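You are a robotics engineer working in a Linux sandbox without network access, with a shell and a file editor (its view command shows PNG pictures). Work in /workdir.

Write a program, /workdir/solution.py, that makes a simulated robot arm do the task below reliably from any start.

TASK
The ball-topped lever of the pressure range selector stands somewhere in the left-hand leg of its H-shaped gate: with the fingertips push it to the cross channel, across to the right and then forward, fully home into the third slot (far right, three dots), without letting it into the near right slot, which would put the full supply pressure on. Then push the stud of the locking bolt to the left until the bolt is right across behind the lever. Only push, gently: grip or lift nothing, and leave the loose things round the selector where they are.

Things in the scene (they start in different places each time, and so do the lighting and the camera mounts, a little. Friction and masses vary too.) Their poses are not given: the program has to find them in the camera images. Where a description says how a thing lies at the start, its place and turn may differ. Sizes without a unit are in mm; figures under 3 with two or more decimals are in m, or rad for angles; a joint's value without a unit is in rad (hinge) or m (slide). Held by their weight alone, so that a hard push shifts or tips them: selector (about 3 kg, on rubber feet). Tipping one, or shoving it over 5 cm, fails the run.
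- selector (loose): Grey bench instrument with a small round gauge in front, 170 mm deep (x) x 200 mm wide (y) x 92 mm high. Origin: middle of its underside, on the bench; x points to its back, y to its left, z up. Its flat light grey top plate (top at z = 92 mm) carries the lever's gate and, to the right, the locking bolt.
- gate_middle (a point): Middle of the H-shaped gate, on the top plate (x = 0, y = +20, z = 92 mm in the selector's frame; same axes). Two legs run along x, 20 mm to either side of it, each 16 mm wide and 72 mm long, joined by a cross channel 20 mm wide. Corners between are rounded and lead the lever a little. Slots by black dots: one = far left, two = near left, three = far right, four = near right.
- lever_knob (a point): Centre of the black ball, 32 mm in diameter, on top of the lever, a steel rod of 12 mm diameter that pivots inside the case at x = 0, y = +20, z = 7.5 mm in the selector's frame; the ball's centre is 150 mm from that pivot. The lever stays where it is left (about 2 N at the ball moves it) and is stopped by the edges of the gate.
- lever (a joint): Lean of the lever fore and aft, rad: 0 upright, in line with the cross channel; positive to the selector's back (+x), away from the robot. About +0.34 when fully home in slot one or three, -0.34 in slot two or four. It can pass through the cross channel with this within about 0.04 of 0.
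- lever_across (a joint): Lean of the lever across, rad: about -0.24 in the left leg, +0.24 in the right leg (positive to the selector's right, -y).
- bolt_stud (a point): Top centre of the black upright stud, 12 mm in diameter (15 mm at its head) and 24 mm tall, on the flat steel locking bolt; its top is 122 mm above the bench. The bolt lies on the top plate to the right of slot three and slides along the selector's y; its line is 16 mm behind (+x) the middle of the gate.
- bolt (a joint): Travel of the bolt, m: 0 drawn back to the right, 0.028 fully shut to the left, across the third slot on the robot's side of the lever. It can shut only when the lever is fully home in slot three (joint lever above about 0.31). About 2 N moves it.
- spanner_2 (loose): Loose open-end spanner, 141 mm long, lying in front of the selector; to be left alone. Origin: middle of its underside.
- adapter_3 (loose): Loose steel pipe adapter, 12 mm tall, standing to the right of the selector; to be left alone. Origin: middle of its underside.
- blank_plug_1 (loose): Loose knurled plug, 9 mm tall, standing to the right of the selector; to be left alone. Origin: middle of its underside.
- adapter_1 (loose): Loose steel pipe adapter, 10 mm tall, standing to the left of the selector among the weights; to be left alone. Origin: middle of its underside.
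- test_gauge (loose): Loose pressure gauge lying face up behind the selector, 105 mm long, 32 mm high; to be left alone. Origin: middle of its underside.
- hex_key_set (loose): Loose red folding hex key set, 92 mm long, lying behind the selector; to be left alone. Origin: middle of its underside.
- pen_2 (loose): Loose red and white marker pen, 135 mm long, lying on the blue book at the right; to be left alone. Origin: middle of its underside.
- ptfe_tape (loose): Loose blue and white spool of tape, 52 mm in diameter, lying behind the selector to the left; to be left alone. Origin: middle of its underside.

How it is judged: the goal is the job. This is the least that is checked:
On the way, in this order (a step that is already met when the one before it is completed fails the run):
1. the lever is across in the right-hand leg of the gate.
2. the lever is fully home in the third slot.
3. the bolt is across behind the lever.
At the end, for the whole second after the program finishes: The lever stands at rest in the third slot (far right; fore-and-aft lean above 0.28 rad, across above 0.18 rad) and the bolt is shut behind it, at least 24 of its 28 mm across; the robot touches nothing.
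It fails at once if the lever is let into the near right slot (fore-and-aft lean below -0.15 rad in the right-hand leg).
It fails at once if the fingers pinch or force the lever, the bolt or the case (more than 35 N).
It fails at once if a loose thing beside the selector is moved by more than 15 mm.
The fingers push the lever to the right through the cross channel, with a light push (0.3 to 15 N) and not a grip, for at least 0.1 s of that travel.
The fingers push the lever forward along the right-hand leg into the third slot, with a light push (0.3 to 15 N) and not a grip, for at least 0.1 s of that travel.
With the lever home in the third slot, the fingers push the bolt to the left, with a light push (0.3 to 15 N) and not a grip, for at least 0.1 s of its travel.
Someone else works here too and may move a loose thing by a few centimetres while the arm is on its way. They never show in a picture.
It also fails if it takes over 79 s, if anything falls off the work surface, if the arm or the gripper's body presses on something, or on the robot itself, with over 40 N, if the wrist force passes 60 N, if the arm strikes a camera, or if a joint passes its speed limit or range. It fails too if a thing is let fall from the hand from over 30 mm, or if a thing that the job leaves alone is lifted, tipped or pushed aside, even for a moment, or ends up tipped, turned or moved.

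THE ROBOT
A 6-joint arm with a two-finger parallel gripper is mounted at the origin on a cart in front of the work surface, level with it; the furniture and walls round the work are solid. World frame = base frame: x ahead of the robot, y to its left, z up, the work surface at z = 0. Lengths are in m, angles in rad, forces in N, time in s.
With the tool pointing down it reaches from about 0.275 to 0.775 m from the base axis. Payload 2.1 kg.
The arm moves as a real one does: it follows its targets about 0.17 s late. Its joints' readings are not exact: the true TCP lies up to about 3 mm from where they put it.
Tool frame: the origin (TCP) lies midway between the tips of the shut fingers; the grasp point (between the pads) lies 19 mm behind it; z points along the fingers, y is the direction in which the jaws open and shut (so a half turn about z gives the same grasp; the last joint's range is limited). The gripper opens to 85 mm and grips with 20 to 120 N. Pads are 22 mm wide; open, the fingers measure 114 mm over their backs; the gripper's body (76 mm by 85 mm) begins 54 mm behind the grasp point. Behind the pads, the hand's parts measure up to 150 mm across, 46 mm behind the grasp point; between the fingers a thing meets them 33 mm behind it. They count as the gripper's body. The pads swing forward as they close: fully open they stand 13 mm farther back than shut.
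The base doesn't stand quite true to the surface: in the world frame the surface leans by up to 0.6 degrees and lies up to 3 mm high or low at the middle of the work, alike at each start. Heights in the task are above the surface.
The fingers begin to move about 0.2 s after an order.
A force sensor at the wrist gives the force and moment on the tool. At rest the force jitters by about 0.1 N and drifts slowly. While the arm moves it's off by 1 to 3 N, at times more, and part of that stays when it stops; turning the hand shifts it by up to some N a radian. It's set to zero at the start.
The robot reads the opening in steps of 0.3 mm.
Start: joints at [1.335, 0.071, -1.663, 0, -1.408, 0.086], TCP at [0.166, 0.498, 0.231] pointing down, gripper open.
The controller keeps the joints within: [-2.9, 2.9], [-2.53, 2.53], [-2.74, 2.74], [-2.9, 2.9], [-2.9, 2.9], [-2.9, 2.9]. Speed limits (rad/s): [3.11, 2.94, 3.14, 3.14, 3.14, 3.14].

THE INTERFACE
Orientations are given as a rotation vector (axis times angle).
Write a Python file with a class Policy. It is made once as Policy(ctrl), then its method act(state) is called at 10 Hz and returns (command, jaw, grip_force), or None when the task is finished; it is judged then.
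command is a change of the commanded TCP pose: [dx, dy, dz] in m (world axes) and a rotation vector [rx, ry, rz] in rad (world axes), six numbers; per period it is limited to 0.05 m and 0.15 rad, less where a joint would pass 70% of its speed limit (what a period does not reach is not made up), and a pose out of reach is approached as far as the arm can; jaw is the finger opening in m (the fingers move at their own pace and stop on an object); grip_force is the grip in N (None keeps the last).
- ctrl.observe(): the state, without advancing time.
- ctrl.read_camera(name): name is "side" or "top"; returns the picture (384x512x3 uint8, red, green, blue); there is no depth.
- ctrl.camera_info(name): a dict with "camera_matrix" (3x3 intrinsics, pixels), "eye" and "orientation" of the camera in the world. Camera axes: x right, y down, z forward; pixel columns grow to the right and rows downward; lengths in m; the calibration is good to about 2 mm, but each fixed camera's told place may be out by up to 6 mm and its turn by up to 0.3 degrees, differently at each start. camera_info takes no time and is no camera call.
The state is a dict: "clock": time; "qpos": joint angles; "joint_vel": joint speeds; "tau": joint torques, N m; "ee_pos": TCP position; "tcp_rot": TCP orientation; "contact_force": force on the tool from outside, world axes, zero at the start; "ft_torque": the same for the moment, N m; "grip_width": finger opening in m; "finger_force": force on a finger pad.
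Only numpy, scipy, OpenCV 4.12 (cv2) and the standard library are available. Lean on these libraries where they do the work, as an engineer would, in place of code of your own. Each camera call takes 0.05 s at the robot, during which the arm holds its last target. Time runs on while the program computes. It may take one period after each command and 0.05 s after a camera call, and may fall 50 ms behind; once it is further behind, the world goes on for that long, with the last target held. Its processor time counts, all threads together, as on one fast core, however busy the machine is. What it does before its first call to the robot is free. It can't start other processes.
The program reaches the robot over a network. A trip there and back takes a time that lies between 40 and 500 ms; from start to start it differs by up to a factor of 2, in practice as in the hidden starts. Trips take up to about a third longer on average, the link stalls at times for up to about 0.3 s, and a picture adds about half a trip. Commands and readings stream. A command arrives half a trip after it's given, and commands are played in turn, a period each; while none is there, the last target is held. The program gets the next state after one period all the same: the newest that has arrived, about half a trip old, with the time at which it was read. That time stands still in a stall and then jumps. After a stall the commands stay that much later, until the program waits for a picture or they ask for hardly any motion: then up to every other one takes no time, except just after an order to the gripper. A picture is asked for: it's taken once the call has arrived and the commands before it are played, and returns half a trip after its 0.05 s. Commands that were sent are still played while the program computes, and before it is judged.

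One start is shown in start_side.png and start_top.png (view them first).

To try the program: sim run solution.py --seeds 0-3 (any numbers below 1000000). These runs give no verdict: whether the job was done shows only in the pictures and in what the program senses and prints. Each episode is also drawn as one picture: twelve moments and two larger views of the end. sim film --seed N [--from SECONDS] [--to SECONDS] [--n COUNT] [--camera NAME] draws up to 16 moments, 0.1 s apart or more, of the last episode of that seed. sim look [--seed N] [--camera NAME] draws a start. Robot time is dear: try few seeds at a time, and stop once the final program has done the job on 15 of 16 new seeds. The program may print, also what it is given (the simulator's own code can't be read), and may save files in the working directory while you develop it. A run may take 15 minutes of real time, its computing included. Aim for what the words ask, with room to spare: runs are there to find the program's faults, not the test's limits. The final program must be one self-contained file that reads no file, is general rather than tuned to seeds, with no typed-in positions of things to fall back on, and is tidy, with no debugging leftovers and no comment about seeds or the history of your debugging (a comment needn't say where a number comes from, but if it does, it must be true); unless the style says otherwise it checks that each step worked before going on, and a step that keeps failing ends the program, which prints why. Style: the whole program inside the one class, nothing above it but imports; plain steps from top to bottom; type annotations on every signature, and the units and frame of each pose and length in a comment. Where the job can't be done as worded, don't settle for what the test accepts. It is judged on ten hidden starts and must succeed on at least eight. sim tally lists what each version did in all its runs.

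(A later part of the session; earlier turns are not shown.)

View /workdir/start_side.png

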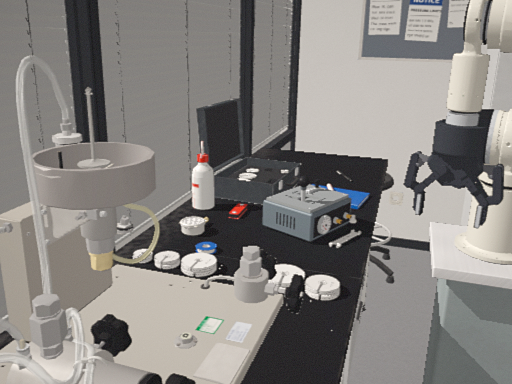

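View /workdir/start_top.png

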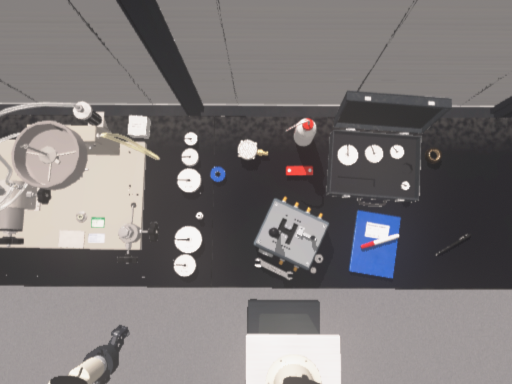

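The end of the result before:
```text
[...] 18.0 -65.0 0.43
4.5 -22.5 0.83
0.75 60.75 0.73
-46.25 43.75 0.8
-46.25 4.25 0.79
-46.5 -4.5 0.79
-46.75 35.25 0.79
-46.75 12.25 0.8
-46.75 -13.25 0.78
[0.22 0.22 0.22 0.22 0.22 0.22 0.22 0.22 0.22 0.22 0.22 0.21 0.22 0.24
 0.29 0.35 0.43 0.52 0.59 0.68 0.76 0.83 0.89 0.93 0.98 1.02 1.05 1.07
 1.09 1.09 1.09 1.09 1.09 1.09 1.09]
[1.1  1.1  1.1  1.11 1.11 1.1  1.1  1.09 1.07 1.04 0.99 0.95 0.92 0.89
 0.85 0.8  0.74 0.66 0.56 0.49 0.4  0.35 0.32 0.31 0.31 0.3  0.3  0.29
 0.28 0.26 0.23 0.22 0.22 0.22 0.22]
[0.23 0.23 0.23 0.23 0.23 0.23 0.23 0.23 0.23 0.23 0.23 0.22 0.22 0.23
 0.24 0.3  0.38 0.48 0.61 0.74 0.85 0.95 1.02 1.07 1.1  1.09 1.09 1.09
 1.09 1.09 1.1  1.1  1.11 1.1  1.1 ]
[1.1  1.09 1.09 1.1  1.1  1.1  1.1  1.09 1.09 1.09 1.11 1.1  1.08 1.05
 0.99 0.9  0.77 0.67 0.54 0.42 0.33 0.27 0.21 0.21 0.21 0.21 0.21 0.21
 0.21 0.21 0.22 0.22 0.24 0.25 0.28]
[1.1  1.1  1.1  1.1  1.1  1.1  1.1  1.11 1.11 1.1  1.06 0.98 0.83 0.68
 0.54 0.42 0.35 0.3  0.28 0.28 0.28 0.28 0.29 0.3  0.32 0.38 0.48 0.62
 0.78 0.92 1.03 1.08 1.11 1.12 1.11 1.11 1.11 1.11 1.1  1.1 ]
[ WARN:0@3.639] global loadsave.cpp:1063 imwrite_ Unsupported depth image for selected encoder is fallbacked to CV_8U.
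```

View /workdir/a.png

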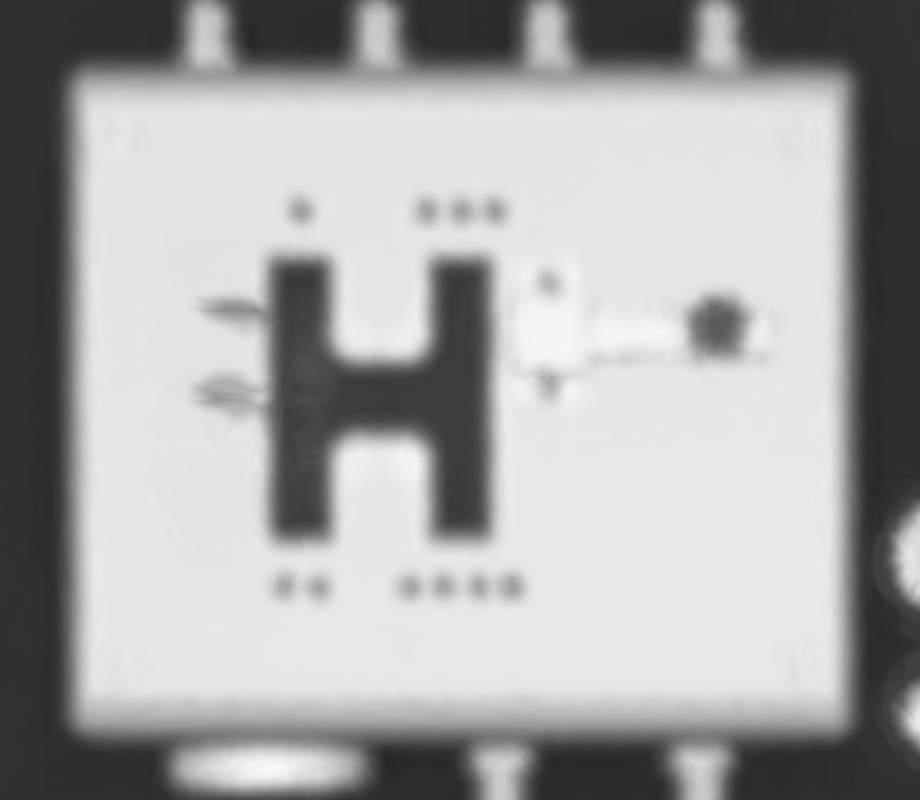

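```bash
cd /workdir; cat > solution.py <<'E'
from collections.abc import Generator
from typing import Any

import cv2
import numpy as np
from scipy.optimize import least_squares
from scipy.spatial.transform import Rotation
from scipy.special import ndtr


class Policy:
    PLATE_Z = 0.092
    PIVOT_Z = 0.0075
    LEVER = 0.150
    BALL_R = 0.016
    STUD_X = 0.016
    STUD_Y = -0.083
    STUD_Z = 0.121
    STUD_R = 0.0075
    PERIOD = 0.1

    def __init__(self, ctrl: Any) -> None:
        self.ctrl = ctrl
        self.camera = ctrl.camera_info("top")

    # ---------------------------------------------------------------- seeing

    def project(self, points: np.ndarray) -> np.ndarray:
        """Top camera pixels (..., 2) of points (..., 3; m, world)."""
        axes = Rotation.from_rotvec(self.camera["orientation"]).as_matrix()
        rays = (points - self.camera["eye"]) @ axes @ self.camera["camera_matrix"].T
        return rays[..., :2] / rays[..., 2:]

    @staticmethod
    def turn(xy: np.ndarray, angle: float) -> np.ndarray:
        """Plane vectors (..., 2) turned anticlockwise by angle (rad)."""
        c, s = np.cos(angle), np.sin(angle)
        return xy @ np.array([[c, s], [-s, c]])

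    @staticmethod
    def grid(xs: np.ndarray, ys: np.ndarray) -> np.ndarray:
        """All points (len(xs), len(ys), 2) of a plane grid."""
        return np.stack(np.meshgrid(xs, ys, indexing="ij"), axis=-1)

    @staticmethod
    def box(xy: np.ndarray, half_x: float, half_y: float) -> np.ndarray:
        """Distance (m, negative inside) of points (m) from a centred rectangle."""
        return np.maximum(abs(xy[..., 0]) - half_x, abs(xy[..., 1]) - half_y)

    def gate_distance(self, xy: np.ndarray) -> np.ndarray:
        """Distance (m, negative inside) of points (m, gate frame) from the H-shaped opening."""
        return np.minimum(self.box(abs(xy) - [0, 0.020], 0.036, 0.008), self.box(xy, 0.010, 0.020))

    def ball_height(self, ball: np.ndarray) -> float:
        """Height (m) of the ball's centre when it stands at ball (m, gate frame)."""
        return self.PIVOT_Z + float(np.sqrt(self.LEVER**2 - ball @ ball))

    def plate_view(self, grey: np.ndarray, xy: np.ndarray) -> np.ndarray:
        """The picture resampled at points xy (m, world) in the plane of the top plate."""
        pixels = self.project(np.dstack([xy, np.full(xy.shape[:2], self.PLATE_Z)]))
        return cv2.remap(grey, pixels.astype(np.float32), None, cv2.INTER_LINEAR)

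    def find_gate(self, grey: np.ndarray) -> tuple[np.ndarray, float]:
        """Rough gate pose (x, y in m, yaw in rad; world) and its match score, searched over the bench."""
        step = 0.004
        bench = self.grid(np.arange(0.22, 0.92, step), np.arange(-0.45, 0.55, step))
        view = self.plate_view(grey, bench)
        patch = self.grid(np.arange(-35, 36) * step, np.arange(-35, 36) * step)
        matches = []
        for yaw in np.radians(np.arange(-75, 76, 3)):
            xy = self.turn(patch, -yaw)
            plate = ndtr(-self.box(xy + [0, 0.020], 0.082, 0.097) / 0.003)
            template = (plate * ndtr(self.gate_distance(xy) / 0.003)).astype(np.float32)
            _, score, _, (col, row) = cv2.minMaxLoc(cv2.matchTemplate(view, template, cv2.TM_CCOEFF_NORMED))
            matches.append((score, *bench[row + 35, col + 35], yaw))
        score, *pose = max(matches)
        return np.array(pose), score

    def on_plate(self, gate: np.ndarray, xy: np.ndarray, z: float) -> np.ndarray:
        """Where on the plate (m, gate frame) the camera sees a point at xy (m, gate frame), height z (m)."""
        eye = self.camera["eye"]
        below_eye = self.turn(eye[:2] - gate[:2], -gate[2])
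        return below_eye + (xy - below_eye) * (eye[2] - self.PLATE_Z) / (eye[2] - z)

    def fit_scene(self, grey: np.ndarray, gate: np.ndarray) -> tuple[np.ndarray, np.ndarray, float, float]:
        """Fit a drawing of the gate, its dots, the ball and the stud to the picture.

        Starts from a rough gate pose. Returns the gate pose (m, m, rad; world), the ball
        (m, gate frame), the bolt's travel (m) and the share of the plate that the drawing misses.
        """
        step, blur, bleed = 0.002, 0.0021, 0.0005  # m; bright areas bleed into dark ones
        cells = self.grid(np.arange(-0.076, 0.077, step), np.arange(-0.108, 0.073, step))
        world = gate[:2] + self.turn(cells, gate[2])
        view = self.plate_view(grey, world)
        # Dividing by the local plate brightness takes out the lighting and the arm's shadow.
        disc = cv2.getStructuringElement(cv2.MORPH_ELLIPSE, (25, 25))
        light = cv2.morphologyEx(cv2.medianBlur(view, 3), cv2.MORPH_CLOSE, disc)
        view = view / np.maximum(np.minimum(light, np.percentile(view, 70)), 1.0)
        rows = [(0.047, 0.020, 1), (-0.047, 0.020, 2), (0.047, -0.020, 3), (-0.047, -0.020, 4)]
        dots = np.array([(x, y + 0.0085 * (i - (n - 1) / 2)) for x, y, n in rows for i in range(n)]) @ [1, 1j]

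        def cover(xy: np.ndarray, centre: np.ndarray, radius: float) -> np.ndarray:
            return ndtr((radius - bleed - np.linalg.norm(xy - centre, axis=-1)) / blur)

        def draw_plate(xy: np.ndarray, dark: float) -> np.ndarray:
            to_dot = abs((xy @ [1, 1j])[..., None] - dots).min(axis=-1)
            plate = 1 - 0.3 * np.exp(-0.5 * (to_dot / 0.0025) ** 2)
            return dark + (plate - dark) * ndtr((self.gate_distance(xy) + bleed) / blur)

        def misfit(p: np.ndarray) -> np.ndarray:
            pose, ball, travel, (gate_dark, ball_dark, stud_dark) = p[:3], p[3:5], p[5], p[6:]
            xy = self.turn(world - pose[:2], -pose[2])
            drawing = draw_plate(xy, gate_dark)
            stud_at = self.on_plate(pose, np.array([self.STUD_X, self.STUD_Y + travel]), self.STUD_Z)
            drawing += (stud_dark - drawing) * cover(xy, stud_at, self.STUD_R)
            ball_at = self.on_plate(pose, ball, self.ball_height(ball))
            drawing += (ball_dark - drawing) * cover(xy, ball_at, 1.05 * self.BALL_R)
            return (view - drawing).ravel()

        def darkest(image: np.ndarray, radius: float, places: list[np.ndarray]) -> int:
            mean = cv2.filter2D(image, -1, cover(cells[:21, :21], cells[10, 10], radius))
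            row, col = np.round((np.array(places) - cells[0, 0]) / step).astype(int).T
            return int(np.argmin(mean[np.clip(row, 0, mean.shape[0] - 1), np.clip(col, 0, mean.shape[1] - 1)]))

        balls = self.grid(np.arange(-0.052, 0.053, step), np.arange(-0.040, 0.041, step)).reshape(-1, 2)
        balls = balls[self.gate_distance(0.6 * balls) < 0]
        places = [self.on_plate(gate, ball, self.ball_height(ball)) for ball in balls]
        ball = balls[darkest(np.minimum(view, 0.6).astype(float), self.BALL_R, places)]
        travels = np.arange(0, 0.029, step)
        places = [self.on_plate(gate, np.array([self.STUD_X, self.STUD_Y + t]), self.STUD_Z) for t in travels]
        travel = travels[darkest(view.astype(float), self.STUD_R, places)]
        # The robust loss lets the fit disregard the rod and the shadows of ball and stud.
        fit = least_squares(misfit, [*gate, *ball, travel, 0.25, 0.2, 0.3], loss="cauchy", f_scale=0.12,
                            bounds=([-np.inf] * 3 + [-0.07, -0.06, -0.01, 0, 0, 0],
                                    [np.inf] * 3 + [0.07, 0.06, 0.04, 0.5, 0.5, 0.6]),
                            x_scale=[0.001, 0.001, 0.02, 0.001, 0.001, 0.001, 0.05, 0.05, 0.05],
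                            ftol=1e-4, max_nfev=20)
        self.dbg = view, fit
        return fit.x[:3], fit.x[3:5], float(fit.x[5]), float(np.mean(abs(fit.fun) > 0.25))
E
cat > tv.py <<'E'
import pickle,glob,cv2,numpy as np,time,sys
cv2.setNumThreads(1)
from solution import Policy
ims=[]
for f in sorted(glob.glob(sys.argv[1] if len(sys.argv)>1 else 'd/p*.pkl')):
    d=pickle.load(open(f,'rb'))
    class C:
        def camera_info(s,n):return d['topi']
        def observe(s):return d['st']
    p=Policy(C());g=d['top'][0].mean(2).astype('f4')
    t=time.process_time();q,s=p.find_gate(g);t1=time.process_time();q,b,tr,m=p.fit_scene(g,q);t2=time.process_time()
    v,fit=p.dbg;z=p.ball_height(b)-.0075
    print(f[-12:],'%.2f'%s,(q*1e3).round(1),(b*1e3).round(1),np.arctan(b/z).round(3),'%.1f %.3f'%(tr*1e3,m),fit.x[6:].round(2),'%.2f %.2f'%(t1-t,t2-t1))
    ims.append(cv2.resize(np.hstack([v*200,128+fit.fun.reshape(v.shape)*200])[::-1,::-1].clip(0,255).astype('u1'),None,fx=2.2,fy=2.2))
while len(ims)%4:ims.append(ims[0]*0)
cv2.imwrite('a.png',np.vstack([np.hstack(ims[i:i+4]) for i in range(0,len(ims),4)]))
E
OMP_NUM_THREADS=1 python tv.py
```

View /workdir/a.png

```text
24334700.pkl 0.82 [530.4 153.3  19.2] [-36.1  34.3] [-0.249  0.238] -1.7 0.001 [0.28 0.22 0.48] 0.04 0.11
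24334751.pkl 0.83 [631.2 158.   -4.4] [-18.5  35.1] [-0.127  0.238] 0.4 0.018 [0.3  0.23 0.3 ] 0.04 0.10
24334833.pkl 0.83 [478.7 167.5 -63.9] [ 8.8 33.7] [0.06  0.227] -4.4 0.022 [0.25 0.24 0.36] 0.04 0.13
24334969.pkl 0.80 [ 598.4   39.4 -165.8] [27.8 33.4] [0.191 0.229] -1.0 0.010 [0.3  0.23 0.28] 0.04 0.11
24420300.pkl 0.86 [565.5 107.9 129. ] [-39.   35.7] [-0.271  0.249] 0.0 0.006 [0.27 0.22 0.41] 0.04 0.15
24420726.pkl 0.86 [ 561.9  134.5 -289.6] [42.3 34.2] [0.294 0.24 ] -0.6 0.010 [0.35 0.29 0.42] 0.04 0.11
24420843.pkl 0.85 [ 571.7   71.4 -534.9] [10.  34.5] [0.069 0.233] 0.3 0.003 [0.27 0.21 0.35] 0.04 0.11
24421327.pkl 0.87 [552.9 163.4 157.7] [-18.9  33.4] [-0.13   0.226] -2.7 0.000 [0.26 0.22 0.38] 0.04 0.11
24426321.pkl 0.74 [ 595.7   47.  -125.3] [ 1.1 38. ] [0.007 0.256] 1.6 0.008 [0.36 0.32 0.4 ] 0.04 0.15
24426444.pkl 0.88 [515.8 109.3   1.5] [33.  34.4] [0.228 0.237] -2.0 0.004 [0.28 0.22 0.45] 0.04 0.11
24426982.pkl 0.85 [635.9 134.2 -71.2] [18.3 33.4] [0.125 0.226] 0.0 0.024 [0.27 0.2  0.4 ] 0.04 0.10
24427102.pkl 0.82 [ 532.6   56.1 -479.8] [-31.2  33.4] [-0.215  0.23 ] -3.9 0.056 [0.29 0.26 0.31] 0.04 0.14
24432188.pkl 0.86 [ 541.8   60.3 -660.7] [-15.1  35.4] [-0.103  0.239] 0.6 0.004 [0.26 0.18 0.4 ] 0.04 0.12
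24432400.pkl 0.86 [498.6 138.4 422.1] [14.  34.8] [0.096 0.235] 0.4 0.015 [0.29 0.24 0.38] 0.04 0.17
24432864.pkl 0.85 [ 586.9  125.4 -178.9] [-37.7  33.8] [-0.261  0.235] -0.2 0.004 [0.36 0.31 0.46] 0.04 0.14
24432879.pkl 0.88 [563.1 106.1 -92. ] [ 5.6 36.8] [0.038 0.248] 0.4 0.004 [0.34 0.31 0.5 ] 0.04 0.11
```

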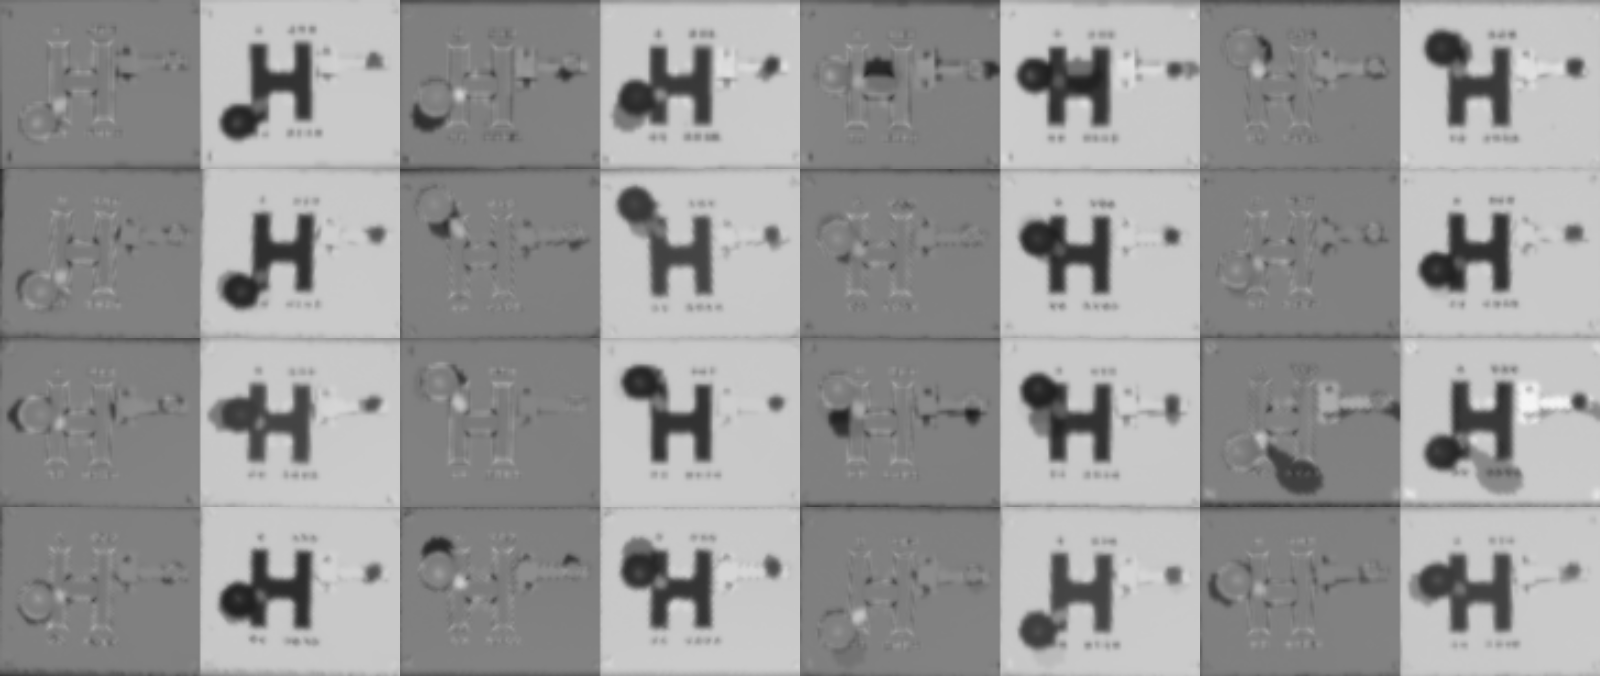

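```bash
cd /workdir; cp solution.py vis.py; cat vis.py > exp.py; cat >> exp.py <<'E'

    def act(self, state):
        self.state = state
        if not hasattr(self,'steps'):
            self.log=[];self.tag=str(int(__import__('time').time()*1000));self.nl=0
            self.pos=state['ee_pos'].copy(); self.rot=Rotation.from_rotvec(state['tcp_rot']); self.steps=self.run();self.ph=''
        c=next(self.steps,None)
        self.log.append((self.ph,state,self.pos.copy()))
        if c is None:
            __import__('pickle').dump(self.log,open('d/log.pkl','wb'));return None
        return c,0.0,20.
    def move(self,pos,rot=None,speed=.25):
        rot=rot or self.rot
        d=pos-self.pos;w=(rot*self.rot.inv()).as_rotvec()
        n=int(np.ceil(max(np.linalg.norm(d)/speed,np.linalg.norm(w)/1.0,.1)/.1))+1
        for s in np.diff((1-np.cos(np.linspace(0,np.pi,n+1)))/2):
            self.pos=self.pos+s*d;self.rot=Rotation.from_rotvec(s*w)*self.rot
            yield np.r_[s*d,s*w]
    def wait(self,n):
        for i in range(n): yield np.zeros(6)
    def W(self,xy,z): return np.r_[self.gate[:2]+self.turn(np.array(xy,float),self.gate[2]),z]
    def hand(self,a,tilt=0): return Rotation.from_euler('z',self.gate[2]+a)*Rotation.from_euler('x',np.pi+tilt)
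    def look(self):
        im=self.ctrl.read_camera('top');g=im.mean(2).astype('f4')
        __import__('pickle').dump({'top':[im],'topi':self.camera,'st':self.state},open('d/e%s_%d.pkl'%(self.tag,self.nl),'wb'));self.nl+=1
        q,s=self.find_gate(g);self.gate,self.ball,self.bolt,m=self.fit_scene(g,q)
        print('look t=%.1f'%self.state['clock'],round(s,2),(self.gate*1e3).round(1),(self.ball*1e3).round(1),round(self.bolt*1e3,1),round(m,3))
    def back(self,rot=None):
        yield from self.move(np.r_[self.pos[:2],.195],speed=.12)
        yield from self.move(np.r_[self.gate[:2]*(1-.16/np.linalg.norm(self.gate[:2])),.2],rot)
        yield from self.wait(1)
        self.look()
    def push(self,a,b,z,rot,ph,steps=0):
        yield from self.move(self.W(a,.195),rot)
        yield from self.move(self.W(a,z),speed=.08)
        self.ph=ph
        yield from self.wait(8)
        yield from self.move(self.W(b,z),speed=.025)
        yield from self.wait(10)
        u=np.array(b)-a;u/=np.linalg.norm(u);U=np.r_[self.turn(u,self.gate[2]),0]
        f0=-self.state['contact_force']@U
        for i in range(steps):
            yield from self.move(self.pos+U*.001)
            yield from self.wait(6)
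            f=-self.state['contact_force']@U
            if f>f0+4:break
        print(ph,'end',(self.turn(self.state['ee_pos'][:2]-self.gate[:2],-self.gate[2])*1e3).round(1))
        yield from self.move(self.pos-U*.008,speed=.05)
        yield from self.wait(4)
        self.ph=''
    def run(self):
        self.look()
        X=self.hand(np.pi/2);Y=self.hand(0)
        yield from self.move(np.r_[self.gate[:2]*(1-.16/np.linalg.norm(self.gate[:2])),.22],X)
        yield from self.wait(1)
        self.look()
        T=.024;ex=0
        for i in range(2):
            if i and abs(self.ball[0])<.003:break
            s=-np.sign(self.ball[0])
            a=self.ball+[ex-s*(T+.018),0];b=np.array([ex-s*T,self.ball[1]])
            yield from self.push(a,b,.14,X,'x%d'%i)
            yield from self.back()
            ex-=self.ball[0]
        yield from self.push(self.ball+[ex,T+.018],[ex,T-.018],.14,Y,'y0')
        yield from self.back()
        ey=-.018-self.ball[1]
        yield from self.push(self.ball+[ex,ey+T+.008],[ex,T-.035+ey],.14,Y,'y1')
        yield from self.back(X)
        print(ex,ey)
        yield from self.push(self.ball+[ex-T-.012,ey],[ex-T+.044,-.033+ey],.137,X,'home',10)
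        yield from self.back(Y)
        yield from self.push([.016+ex,-.107+ey],[.016+ex,-.078+ey],.11,self.hand(0,np.radians(15)),'bolt',12)
        yield from self.back()
E
cat > pl.py <<'E'
import pickle,numpy as np,sys
L=pickle.load(open('d/log.pkl','rb'));np.set_printoptions(suppress=True,linewidth=150)
for i,(ph,s,p) in enumerate(L):
    if ph in sys.argv[1:] and i%2==0: print(ph,'%.2f'%s['clock'],(p*1e3).round(1),(s['ee_pos']*1e3).round(1),s['contact_force'].round(1),s['ft_torque'].round(2),round(s['finger_force'],1))
E
sim run exp.py --seeds 0; python pl.py x0 y0 home bolt
```

```text
seed 0: ran (57.08 s, 0.63 s of it while the program computed)
  peaks (forces smoothed over 0.04 s; joint_speed as a share of its limit): {'wrist_N': 42.17, 'joint_speed': 0.46}
  printed:
    look t=0.0 0.8 [ 598.4   39.4 -165.8] [27.8 33.4] -1.0 0.01
    look t=2.6 0.81 [ 598.4   39.4 -166.1] [27.8 33.4] -1.0 0.01
    x0 end [24.  33.6]
    look t=11.0 0.8 [ 598.3   39.4 -162.2] [-1.3 33.4] -1.2 0.005
    y0 end [1.2 6.2]
    look t=20.7 0.8 [ 598.3   39.5 -162.6] [ -2.7 -26.9] -1.2 0.007
    y1 end [ 1.3 -1.9]
    look t=28.3 0.81 [ 598.2   39.4 -162.3] [ -2.  -34.8] -1.1 0.01
    0.0012552373193919148 0.008851416959031473
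    home end [ 29.5 -23.6]
    look t=45.7 0.8 [ 599.7   38.9 -165.3] [ 48.7 -33.8] -1.4 0.012
    bolt end [ 18.1 -71.5]
    look t=55.4 0.78 [ 599.7   38.9 -164.9] [ 48.7 -33.8] 23.1 0.02
seed 0 drawn, picture: /workdir/pics/film_17_0.png
1 run
x0 4.92 [672.7  60.8 140. ] [672.6  60.9 146.9] [-1.   0.3 -0.2] [0.01 0.05 0.  ] 0.0
x0 5.11 [672.7  60.8 140. ] [672.7  61.  141.2] [-1.8  0.1 -0.3] [0.01 0.04 0.  ] 0.0
x0 5.31 [672.7  60.8 140. ] [672.9  61.  140.7] [-1.5 -0.  -0.1] [-0.01  0.04  0.02] 0.0
x0 5.52 [672.7  60.8 140. ] [672.8  61.  140.4] [-1.7 -0.1  0.2] [0.01 0.04 0.  ] 0.0
x0 5.72 [671.6  61.  140. ] [672.8  61.  140.3] [-1.5  0.1 -0.1] [-0.01  0.05  0.02] 0.0
x0 5.91 [668.4  61.5 140. ] [672.6  60.9 139.9] [-1.3 -0.   0.2] [0.02 0.03 0.  ] 0.0
x0 6.10 [663.4  62.4 140. ] [671.   60.7 139.2] [-1.2  0.6 -0.1] [0.02 0.03 0.01] 0.0
x0 6.32 [657.1  63.4 140. ] [667.4  61.6 140.1] [-1.7 -0.1  0.2] [ 0.    0.04 -0.01] 0.0
x0 6.52 [650.1  64.6 140. ] [662.2  62.7 140.2] [-2.  -0.4 -0.4] [ 0.02  0.03 -0.01] 0.0
x0 6.72 [643.2  65.7 140. ] [655.9  63.8 140.3] [ 0.8 -0.4  1.2] [-0.05 -0.26  0.  ] 0.9
x0 6.92 [636.9  66.8 140. ] [649.3  65.  140.8] [0.1 0.1 3.1] [-0.05 -0.33 -0.01] 1.1
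x0 7.11 [631.9  67.6 140. ] [642.5  66.1 140.4] [0.3 0.4 2.3] [-0.04 -0.26  0.  ] 1.0
x0 7.32 [628.7  68.2 140. ] [636.1  67.1 140.3] [0.8 0.  1.7] [-0.04 -0.25  0.  ] 0.9
x0 7.51 [627.6  68.4 140. ] [631.6  67.9 140.3] [0.4 0.1 1.4] [-0.05 -0.24 -0.01] 0.8
x0 7.71 [627.6  68.4 140. ] [628.7  68.4 140.2] [0.4 0.4 1.4] [-0.06 -0.22  0.  ] 0.8
x0 7.92 [627.6  68.4 140. ] [627.8  68.5 140.2] [0.5 0.5 1.5] [-0.04 -0.21  0.02] 0.8
x0 8.12 [627.6  68.4 140. ] [627.6  68.5 140.1] [0.5 0.3 1.4] [-0.02 -0.22 -0.01] 0.8
x0 8.31 [627.6  68.4 140. ] [627.6  68.5 140.2] [0.5 0.2 1.2] [-0.03 -0.22 -0.02] 0.8
x0 8.51 [627.6  68.4 140. ] [627.6  68.5 140.2] [0.5 0.3 0.9] [-0.03 -0.22  0.01] 0.8
x0 8.72 [633.5  67.4 140. ] [627.6  68.5 140.2] [0.5 0.1 1. ] [-0.04 -0.22 -0.01] 0.7
x0 8.91 [635.5  67.  140. ] [627.9  68.6 140.3] [-1.3  0.1 -0.2] [0.01 0.04 0.  ] 0.0
x0 9.10 [635.5  67.  140. ] [632.7  68.3 140.4] [-1.9 -0.  -0.1] [ 0.01  0.05 -0.  ] 0.0
y0 13.82 [610.5 113.8 140. ] [610.4 114.  153.5] [ 5.4 -8.5 -0.5] [-0.27 -0.25 -0.09] 0.0
y0 14.03 [610.5 113.8 140. ] [610.3 113.9 142.4] [ 5.9 -8.3 -0.2] [-0.27 -0.23 -0.08] 0.0
y0 14.22 [610.5 113.8 140. ] [610.7 114.  140.8] [ 6.5 -7.8  0. ] [-0.28 -0.24 -0.1 ] 0.0
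y0 14.42 [610.5 113.8 140. ] [610.7 114.  140.5] [ 6.5 -8.   0.2] [-0.29 -0.23 -0.1 ] 0.0
y0 14.62 [610.5 113.6 140. ] [610.6 114.  140.3] [ 6.4 -8.3 -0. ] [-0.27 -0.23 -0.09] 0.0
y0 14.82 [610.2 112.  140. ] [610.6 114.  140.3] [ 6.4 -8.1  0.1] [-0.29 -0.22 -0.09] 0.0
y0 15.02 [609.8 108.9 140. ] [610.3 113.9 140. ] [ 6.2 -8.3 -0.2] [-0.27 -0.23 -0.09] 0.0
y0 15.22 [609.1 104.4 140. ] [609.9 111.7 139.5] [ 6.5 -7.9  0.2] [-0.27 -0.22 -0.09] 0.0
y0 15.42 [608.3  98.8 140. ] [609.7 108.3 140. ] [ 6.2 -8.5  0.4] [-0.26 -0.24 -0.09] 0.0
y0 15.62 [607.4  92.2 140. ] [609.  103.5 140.2] [ 7.6 -8.2  0.3] [-0.28 -0.24 -0.09] 0.0
y0 15.81 [606.3  85.  140. ] [608.5  98.2 140.6] [ 7.  -5.5  2.5] [ 0.13 -0.28 -0.11] 1.2
y0 16.02 [605.2  77.6 140. ] [607.3  90.8 140.4] [ 7.3 -6.4  2.2] [ 0.06 -0.32 -0.09] 1.1
y0 16.22 [604.2  70.3 140. ] [606.2  83.8 140.2] [ 7.1 -6.5  1.8] [ 0.03 -0.28 -0.1 ] 1.0
y0 16.40 [603.2  63.4 140. ] [605.2  77.  140.2] [ 6.  -6.9  2.1] [ 0.01 -0.29 -0.11] 0.9
y0 16.62 [602.3  57.3 140. ] [604.   69.  140.2] [ 6.9 -6.2  1.2] [-0.04 -0.25 -0.1 ] 0.8
y0 16.81 [601.5  52.2 140. ] [603.1  63.  140.2] [ 7.  -6.3  1.5] [-0.05 -0.25 -0.1 ] 0.7
y0 17.02 [601.   48.3 140. ] [602.2  56.7 140.2] [ 6.6 -7.   1.7] [-0.06 -0.23 -0.1 ] 0.7
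y0 17.22 [600.6  46.  140. ] [601.5  51.8 140.2] [ 6.5 -6.8  0.8] [-0.06 -0.21 -0.1 ] 0.6
y0 17.43 [600.5  45.1 140. ] [600.9  48.1 140.1] [ 6.1 -7.   0.1] [-0.08 -0.17 -0.1 ] 0.6
y0 17.62 [600.5  45.1 140. ] [600.6  46.1 140.1] [ 6.2 -6.8 -0.6] [-0.06 -0.16 -0.1 ] 0.6
y0 17.82 [600.5  45.1 140. ] [600.5  45.5 140.1] [ 5.8 -7.  -0.7] [-0.03 -0.15 -0.08] 0.6
y0 18.02 [600.5  45.1 140. ] [600.5  45.4 140.2] [ 5.6 -6.8 -1.1] [-0.04 -0.14 -0.1 ] 0.6
y0 18.22 [600.5  45.1 140. ] [600.5  45.3 140.2] [ 5.8 -6.9 -1.2] [-0.03 -0.14 -0.09] 0.6
y0 18.38 [600.5  45.1 140. ] [600.5  45.3 140.2] [ 5.7 -6.7 -1.2] [-0.03 -0.14 -0.09] 0.6
y0 18.60 [601.4  51.1 140. ] [600.5  45.3 140.2] [ 5.6 -6.8 -1.2] [-0.   -0.13 -0.1 ] 0.6
y0 18.81 [601.7  53.1 140. ] [600.5  45.6 140.2] [ 6.6 -7.8 -0.2] [-0.3  -0.21 -0.08] 0.0
y0 19.02 [601.7  53.1 140. ] [601.8  51.3 140.7] [ 6.4 -8.5 -0.3] [-0.27 -0.24 -0.09] 0.0
home 30.40 [557.8  19.7 137. ] [557.6  19.9 143.1] [-0.8  0.2 -0.6] [0.01 0.03 0.02] 0.0
home 30.58 [557.8  19.7 137. ] [557.9  19.9 138.7] [-1.1 -0.3 -0.2] [0.01 0.04 0.01] 0.0
home 30.79 [557.8  19.7 137. ] [557.9  19.9 137.6] [-1.4  0.5  0.3] [0.02 0.05 0.01] 0.0
home 30.98 [557.8  19.7 137. ] [557.9  19.9 137.4] [-1.3  0.2  0.4] [0.   0.04 0.01] 0.0
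home 31.19 [558.7  19.6 137. ] [557.9  19.9 137.3] [-1.3  0.2  0.2] [ 0.    0.04 -0.01] 0.0
home 31.38 [561.3  19.3 137. ] [557.8  19.9 137.1] [-1.3  0.3  0.2] [0.01 0.04 0.01] 0.0
home 31.58 [565.6  18.7 137. ] [558.9  19.7 136.8] [-1.8  0.3  0.1] [0.01 0.05 0.01] 0.0
home 31.80 [571.1  18.  137. ] [562.1  19.3 137.1] [-2.8  0.2  1.4] [-0.01  0.32  0.  ] 0.8
home 31.82 [577.6  17.1 137. ] [562.4  19.3 137.1] [-2.6  0.4  1.7] [-0.02  0.33 -0.01] 0.8
home 32.18 [584.7  16.2 137. ] [568.5  18.5 137.1] [-2.9  0.3  0.5] [-0.01  0.3   0.  ] 0.7
home 32.39 [591.9  15.2 137. ] [574.1  17.7 137.3] [-3.  -0.4  1.3] [-0.15  0.3  -0.02] 0.7
home 32.59 [598.8  14.3 137. ] [580.8  16.8 137.2] [-3.8 -1.5  1.4] [-0.21  0.4  -0.04] 1.0
home 32.77 [604.8  13.5 137. ] [586.9  15.8 136.9] [-4.6 -1.9  0.1] [-0.37  0.63 -0.06] 1.4
home 33.00 [609.8  12.9 137. ] [595.3  15.1 137.1] [-3.8  0.1 -1.3] [ 0.02  0.38 -0.01] 0.8
home 33.20 [613.3  12.4 137. ] [601.8  14.3 137.2] [-2.4  0.9 -1.4] [ 0.06  0.35 -0.01] 0.8
home 33.38 [615.   12.2 137. ] [606.7  13.6 137.2] [-3.   0.6 -0.7] [ 0.09  0.29 -0.02] 0.7
home 33.60 [615.3  12.2 137. ] [611.3  12.9 137.2] [-4.1  0.9 -1.9] [ 0.15  0.59 -0.02] 1.4
home 33.79 [615.3  12.2 137. ] [612.8  12.7 136.8] [-10.1   1.8   0.1] [ 0.34  1.67 -0.06] 4.5
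home 34.00 [615.3  12.2 137. ] [613.3  12.7 136.6] [-13.   2.   1.] [ 0.34  2.14 -0.1 ] 5.9
home 34.19 [615.3  12.2 137. ] [613.4  12.7 136.7] [-13.5   2.2   0.6] [ 0.36  2.19 -0.07] 6.0
home 34.39 [615.3  12.2 137. ] [613.4  12.7 136.7] [-13.6   2.2   0.7] [ 0.35  2.21 -0.09] 6.0
home 34.59 [615.8  12.1 137. ] [613.4  12.7 136.7] [-13.6   2.2   0.6] [ 0.35  2.19 -0.08] 6.0
home 34.79 [616.3  12.  137. ] [613.4  12.7 136.7] [-13.6   2.3   0.6] [ 0.36  2.22 -0.08] 6.1
home 34.99 [616.3  12.  137. ] [613.8  12.6 136.6] [-14.9   2.3   1.1] [ 0.39  2.48 -0.09] 6.8
home 35.19 [616.3  12.  137. ] [614.1  12.6 136.7] [-14.9   2.3   1.5] [ 0.38  2.47 -0.07] 6.8
home 35.40 [616.8  12.  137. ] [614.2  12.5 136.7] [-15.    2.2   1.4] [ 0.36  2.45 -0.08] 6.8
home 35.58 [617.3  11.9 137. ] [614.2  12.5 136.7] [-14.9   2.1   1.5] [ 0.35  2.48 -0.08] 6.8
home 35.80 [617.3  11.9 137. ] [614.9  12.4 136.8] [-15.1   2.    2.2] [ 0.32  2.5  -0.08] 7.0
home 36.00 [617.3  11.9 137. ] [615.2  12.4 136.8] [-15.5   1.9   2.8] [ 0.31  2.52 -0.08] 7.0
home 36.19 [617.8  11.8 137. ] [615.2  12.4 136.8] [-15.4   2.    2.7] [ 0.32  2.5  -0.1 ] 7.0
home 36.40 [618.2  11.8 137. ] [615.2  12.4 136.8] [-15.4   2.    2.5] [ 0.29  2.5  -0.08] 7.0
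home 36.60 [618.2  11.8 137. ] [615.9  12.3 136.9] [-15.4   2.    3.4] [ 0.25  2.52 -0.1 ] 7.1
home 36.80 [618.2  11.8 137. ] [616.2  12.2 136.9] [-15.7   1.8   3.7] [ 0.24  2.53 -0.1 ] 7.2
home 36.99 [618.7  11.7 137. ] [616.2  12.2 136.9] [-15.6   1.8   3.6] [ 0.26  2.55 -0.12] 7.2
home 37.20 [619.2  11.7 137. ] [616.3  12.2 136.9] [-15.7   1.5   3.5] [ 0.24  2.52 -0.09] 7.2
home 37.39 [619.2  11.7 137. ] [616.9  12.1 137. ] [-15.7   1.1   4.2] [ 0.21  2.56 -0.11] 7.3
home 37.58 [619.2  11.7 137. ] [617.2  12.1 137.1] [-15.7   1.3   4.6] [ 0.2   2.56 -0.11] 7.3
home 37.79 [619.7  11.6 137. ] [617.3  12.1 137.1] [-15.8   1.3   4.6] [ 0.17  2.57 -0.11] 7.3
home 37.99 [620.2  11.5 137. ] [617.3  12.1 137.1] [-15.7   1.3   4.5] [ 0.18  2.56 -0.1 ] 7.3
home 38.18 [620.2  11.5 137. ] [617.9  12.  137.2] [-15.9   1.    5.4] [ 0.14  2.57 -0.11] 7.4
home 38.38 [620.2  11.5 137. ] [618.3  11.9 137.2] [-15.6   0.8   5.5] [ 0.13  2.57 -0.1 ] 7.5
home 38.59 [620.7  11.5 137. ] [618.3  11.9 137.2] [-15.6   0.8   5.4] [ 0.14  2.57 -0.09] 7.5
home 38.78 [621.2  11.4 137. ] [618.3  11.9 137.2] [-15.6   0.9   5.4] [ 0.13  2.6  -0.13] 7.5
home 38.99 [621.2  11.4 137. ] [618.9  11.8 137.3] [-15.9   1.2   6.1] [ 0.11  2.62 -0.12] 7.6
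home 39.20 [621.2  11.4 137. ] [619.3  11.8 137.3] [-16.2   1.2   6.2] [ 0.12  2.63 -0.11] 7.7
home 39.40 [621.7  11.3 137. ] [619.3  11.8 137.3] [-16.1   1.1   6.3] [ 0.13  2.64 -0.1 ] 7.7
home 39.59 [622.2  11.3 137. ] [619.4  11.7 137.3] [-16.    1.2   6.2] [ 0.11  2.63 -0.1 ] 7.7
home 39.80 [622.2  11.3 137. ] [620.1  11.6 137.4] [-16.6   1.    7.1] [ 0.08  2.65 -0.1 ] 7.9
home 39.99 [622.2  11.3 137. ] [620.3  11.6 137.4] [-16.2   1.1   7.2] [ 0.09  2.68 -0.11] 7.9
home 40.19 [622.7  11.2 137. ] [620.3  11.6 137.5] [-16.1   1.1   7.3] [ 0.09  2.65 -0.1 ] 7.9
home 40.39 [623.2  11.1 137. ] [620.4  11.6 137.5] [-16.5   1.1   7.1] [ 0.06  2.66 -0.13] 7.9
home 40.59 [623.2  11.1 137. ] [621.1  11.5 137.5] [-16.4   1.1   7.9] [ 0.07  2.66 -0.13] 8.0
home 40.79 [623.2  11.1 137. ] [621.4  11.5 137.6] [-16.5   1.2   8.3] [ 0.06  2.67 -0.11] 8.0
home 41.00 [623.7  11.1 137. ] [621.4  11.5 137.6] [-16.6   1.3   8. ] [ 0.06  2.7  -0.12] 8.0
home 41.20 [624.2  11.  137. ] [621.4  11.4 137.6] [-16.7   1.3   8. ] [ 0.06  2.7  -0.13] 8.0
home 41.40 [624.2  11.  137. ] [622.1  11.3 137.7] [-16.6   0.8   8.8] [ 0.    2.69 -0.12] 8.2
home 41.60 [624.2  11.  137. ] [622.4  11.3 137.7] [-16.6   1.1   8.9] [ 0.02  2.7  -0.12] 8.2
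home 41.80 [624.7  10.9 137. ] [622.4  11.4 137.5] [-15.9   4.    7.5] [ 0.57  2.56 -0.07] 8.0
home 42.00 [625.2  10.9 137. ] [622.4  11.4 137.5] [-15.9   4.    7.2] [ 0.55  2.61 -0.09] 8.0
home 42.20 [625.2  10.9 137. ] [623.2  11.4 137.6] [-16.1   2.6   7.9] [ 0.24  2.62 -0.09] 8.0
home 42.39 [625.2  10.9 137. ] [623.4  11.4 137.7] [-16.3   2.2   8.2] [ 0.27  2.66 -0.11] 8.1
home 42.58 [623.2  11.1 137. ] [623.5  11.4 137.7] [-16.3   2.1   8.1] [ 0.25  2.65 -0.11] 8.1
home 42.79 [617.3  11.9 137. ] [623.5  11.4 137.7] [-16.3   2.    8.1] [ 0.26  2.65 -0.1 ] 8.1
home 42.99 [617.3  11.9 137. ] [620.1  11.6 137.1] [-15.    5.6   6.3] [ 0.8   2.49 -0.06] 7.9
home 43.18 [617.3  11.9 137. ] [616.   12.3 136.7] [-14.3   5.2   1.3] [ 0.85  2.38 -0.07] 6.9
bolt 48.13 [600.5 -60.8 110. ] [600.5 -60.6 120.8] [ 6.5 -8.1  0. ] [-0.4  -0.16 -0.15] 0.0
bolt 48.33 [600.5 -60.8 110. ] [600.9 -60.7 113.7] [ 2.2 -9.2 19. ] [0.46 0.47 0.08] 9.2
bolt 48.53 [600.5 -60.8 110. ] [601.2 -60.7 113.3] [-0.6 -8.7 22.7] [0.76 0.93 0.24] 10.9
bolt 48.73 [600.5 -60.8 110. ] [601.3 -60.7 113.3] [-0.7 -8.6 23.2] [0.8  0.98 0.27] 11.2
bolt 48.93 [600.6 -60.4 110. ] [601.3 -60.7 113.3] [-0.6 -8.6 23.3] [0.8  0.97 0.25] 11.2
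bolt 49.13 [601.1 -57.2 110. ] [601.3 -60.7 113.3] [-0.7 -8.6 23.4] [0.8  0.98 0.25] 11.2
bolt 49.33 [602.1 -51.5 110. ] [601.3 -60.4 113.2] [-0.9 -8.2 24.7] [0.88 1.01 0.28] 11.7
bolt 49.52 [603.2 -44.7 110. ] [601.9 -56.9 113. ] [-1.7 -8.9 27.8] [1.04 1.1  0.32] 13.3
bolt 49.73 [604.3 -38.3 110. ] [602.8 -51.1 112.9] [-2.  -9.1 28.9] [1.09 1.19 0.34] 13.8
bolt 49.93 [605.  -33.8 110. ] [604.  -44.1 113. ] [-2.3 -8.2 28.4] [1.12 1.29 0.36] 14.0
bolt 50.12 [605.3 -32.2 110. ] [604.9 -38.5 113. ] [-2.2 -8.  29. ] [1.18 1.34 0.38] 14.1
bolt 50.33 [605.3 -32.2 110. ] [605.5 -35.2 113.2] [ -5.8 -17.7  31.9] [-0.35  1.83  0.48] 16.8
bolt 50.53 [605.3 -32.2 110. ] [605.5 -35.  113.2] [ -6.8 -20.3  32.4] [-0.77  2.01  0.54] 17.4
bolt 50.72 [605.3 -32.2 110. ] [605.5 -35.  113.2] [ -6.8 -20.5  32.5] [-0.79  2.04  0.53] 17.5
bolt 50.92 [605.3 -32.2 110. ] [605.5 -35.  113.2] [ -6.9 -20.7  32.6] [-0.8   2.02  0.54] 17.5
bolt 51.12 [605.3 -32.2 110. ] [605.5 -35.  113.2] [ -7.  -20.6  32.7] [-0.8   2.02  0.55] 17.5
bolt 51.31 [605.5 -31.2 110. ] [605.5 -35.  113.2] [ -6.8 -20.6  32.6] [-0.82  2.03  0.55] 17.5
bolt 51.52 [605.5 -31.2 110. ] [605.6 -35.  113.2] [ -7.  -21.5  33.2] [-0.96  2.08  0.55] 17.9
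bolt 51.71 [605.5 -31.2 110. ] [605.6 -34.8 113.3] [ -7.7 -23.6  33.3] [-1.32  2.19  0.57] 18.2
bolt 51.91 [605.5 -31.2 110. ] [605.6 -34.8 113.3] [ -7.9 -23.8  33.5] [-1.35  2.22  0.57] 18.3
bolt 52.12 [605.6 -30.2 110. ] [605.6 -34.8 113.3] [ -7.8 -23.8  33.5] [-1.36  2.19  0.58] 18.3
bolt 52.33 [605.6 -30.2 110. ] [605.7 -34.8 113.3] [ -8.3 -25.2  33.9] [-1.54  2.29  0.6 ] 18.8
bolt 52.52 [605.6 -30.2 110. ] [605.7 -34.6 113.3] [ -8.7 -27.1  34.3] [-1.89  2.36  0.58] 19.2
bolt 52.73 [605.6 -30.2 110. ] [605.7 -34.6 113.3] [ -8.8 -27.4  34.3] [-1.89  2.39  0.6 ] 19.2
bolt 52.93 [604.6 -36.1 110. ] [605.7 -34.6 113.3] [ -8.9 -27.4  34.4] [-1.9   2.38  0.61] 19.2
bolt 53.12 [604.3 -38.1 110. ] [605.7 -34.9 113.3] [ -8.1 -21.8  32.7] [-1.05  2.24  0.61] 17.7
bolt 53.33 [604.3 -38.1 110. ] [605.4 -36.  113.3] [-2.8 -4.9 24.3] [1.47 1.35 0.4 ] 11.4
```

```bash
cd /workdir; sim film --help; sim film --seed 0 --from 47.6 --to 51 --n 4; sim film --seed 0 --from 47.6 --to 51 --n 4 --camera side
```

View /workdir/pics/film_17_0.png

```text
usage: sim film [-h] [--seed SEED] [--from START] [--to STOP] [--n N]
                [--camera CAMERA]

options:
  -h, --help       show this help message and exit
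  --seed SEED
  --from START
  --to STOP
  --n N
  --camera CAMERA
picture: /workdir/pics/part_0_0.png
picture: /workdir/pics/part_1_0.png
```

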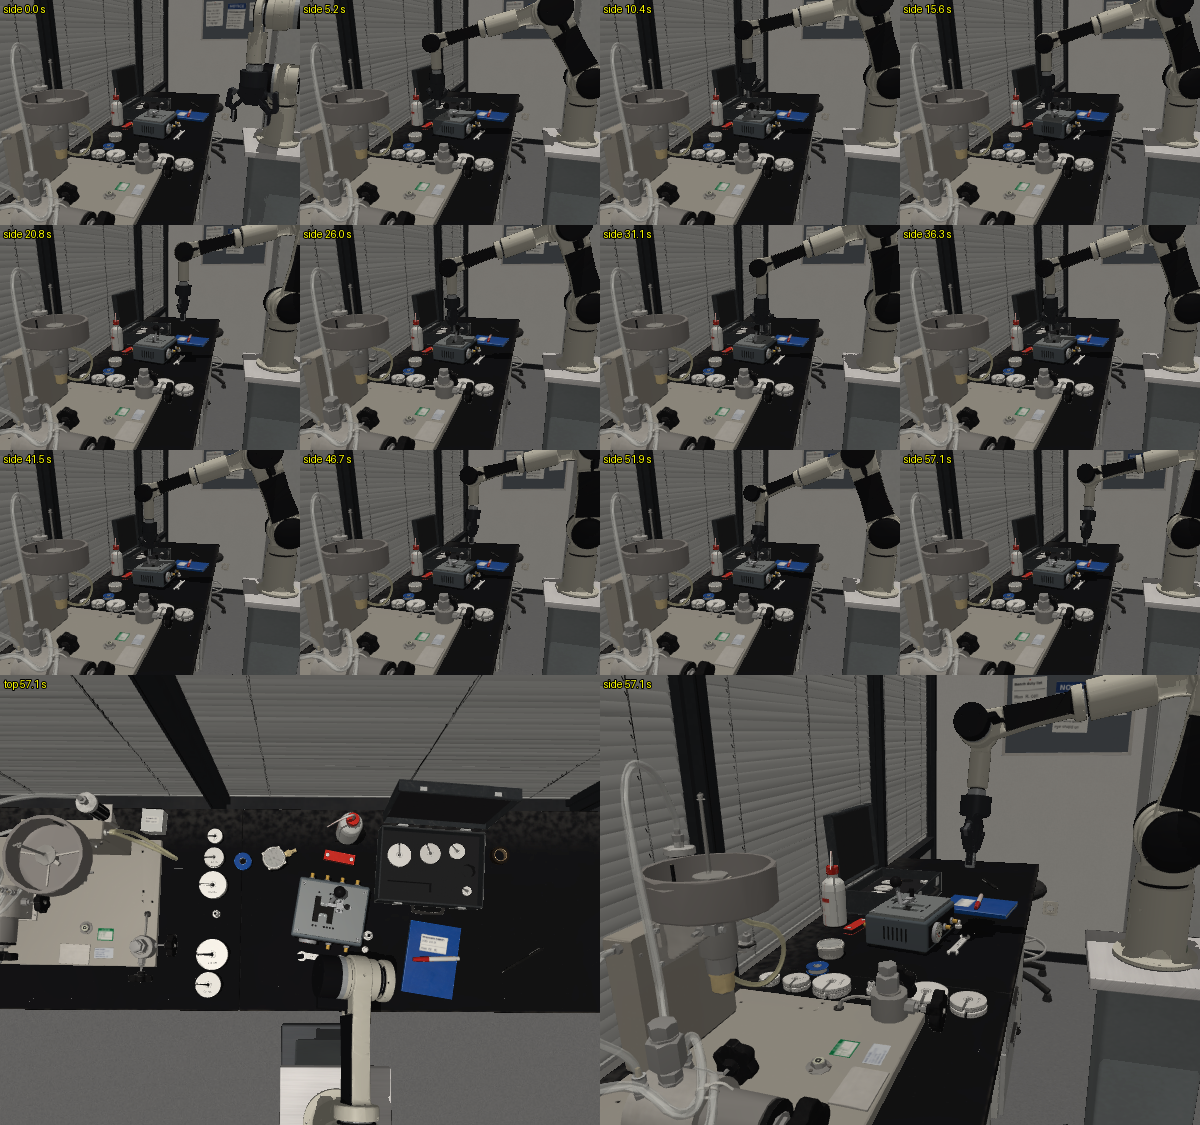

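```bash
cd /workdir; cp exp.py exp2.py; cat >> exp2.py <<'E'
    def run(self):
        info=self.ctrl.camera_info('side')
        out=[]
        for a in (np.pi/2,0):
            yield from self.move(np.array([.16,.68,.42]),Rotation.from_euler('z',a)*Rotation.from_euler('x',np.pi))
            yield from self.wait(8)
            im=np.mean([self.ctrl.read_camera('side') for i in range(2)],0)
            self.camera=info
            s=self.state
            g=self.grid(np.arange(.13,-.02,-.0002),np.arange(.07,-.07,-.0002))
            P=s['ee_pos']+np.dstack([g[...,1],0*g[...,1],g[...,0]])
            v=cv2.remap(im.astype('u1')[...,::-1].copy(),self.project(P).astype('f4'),None,cv2.INTER_CUBIC)
            v=(255*(v/255)**.6).astype('u1')
            v[::50,::5]=(0,0,255);v[::5,::50]=(0,0,255);out.append(v)
        cv2.imwrite('a.png',np.hstack(out))
E
sim run exp2.py --seeds 0
```

View /workdir/a.png

```text
seed 0: ran (6.54 s)
  peaks (forces smoothed over 0.04 s; joint_speed as a share of its limit): {'wrist_N': 0.83, 'joint_speed': 0.49}
seed 0 drawn, picture: /workdir/pics/film_18_0.png
1 run
```

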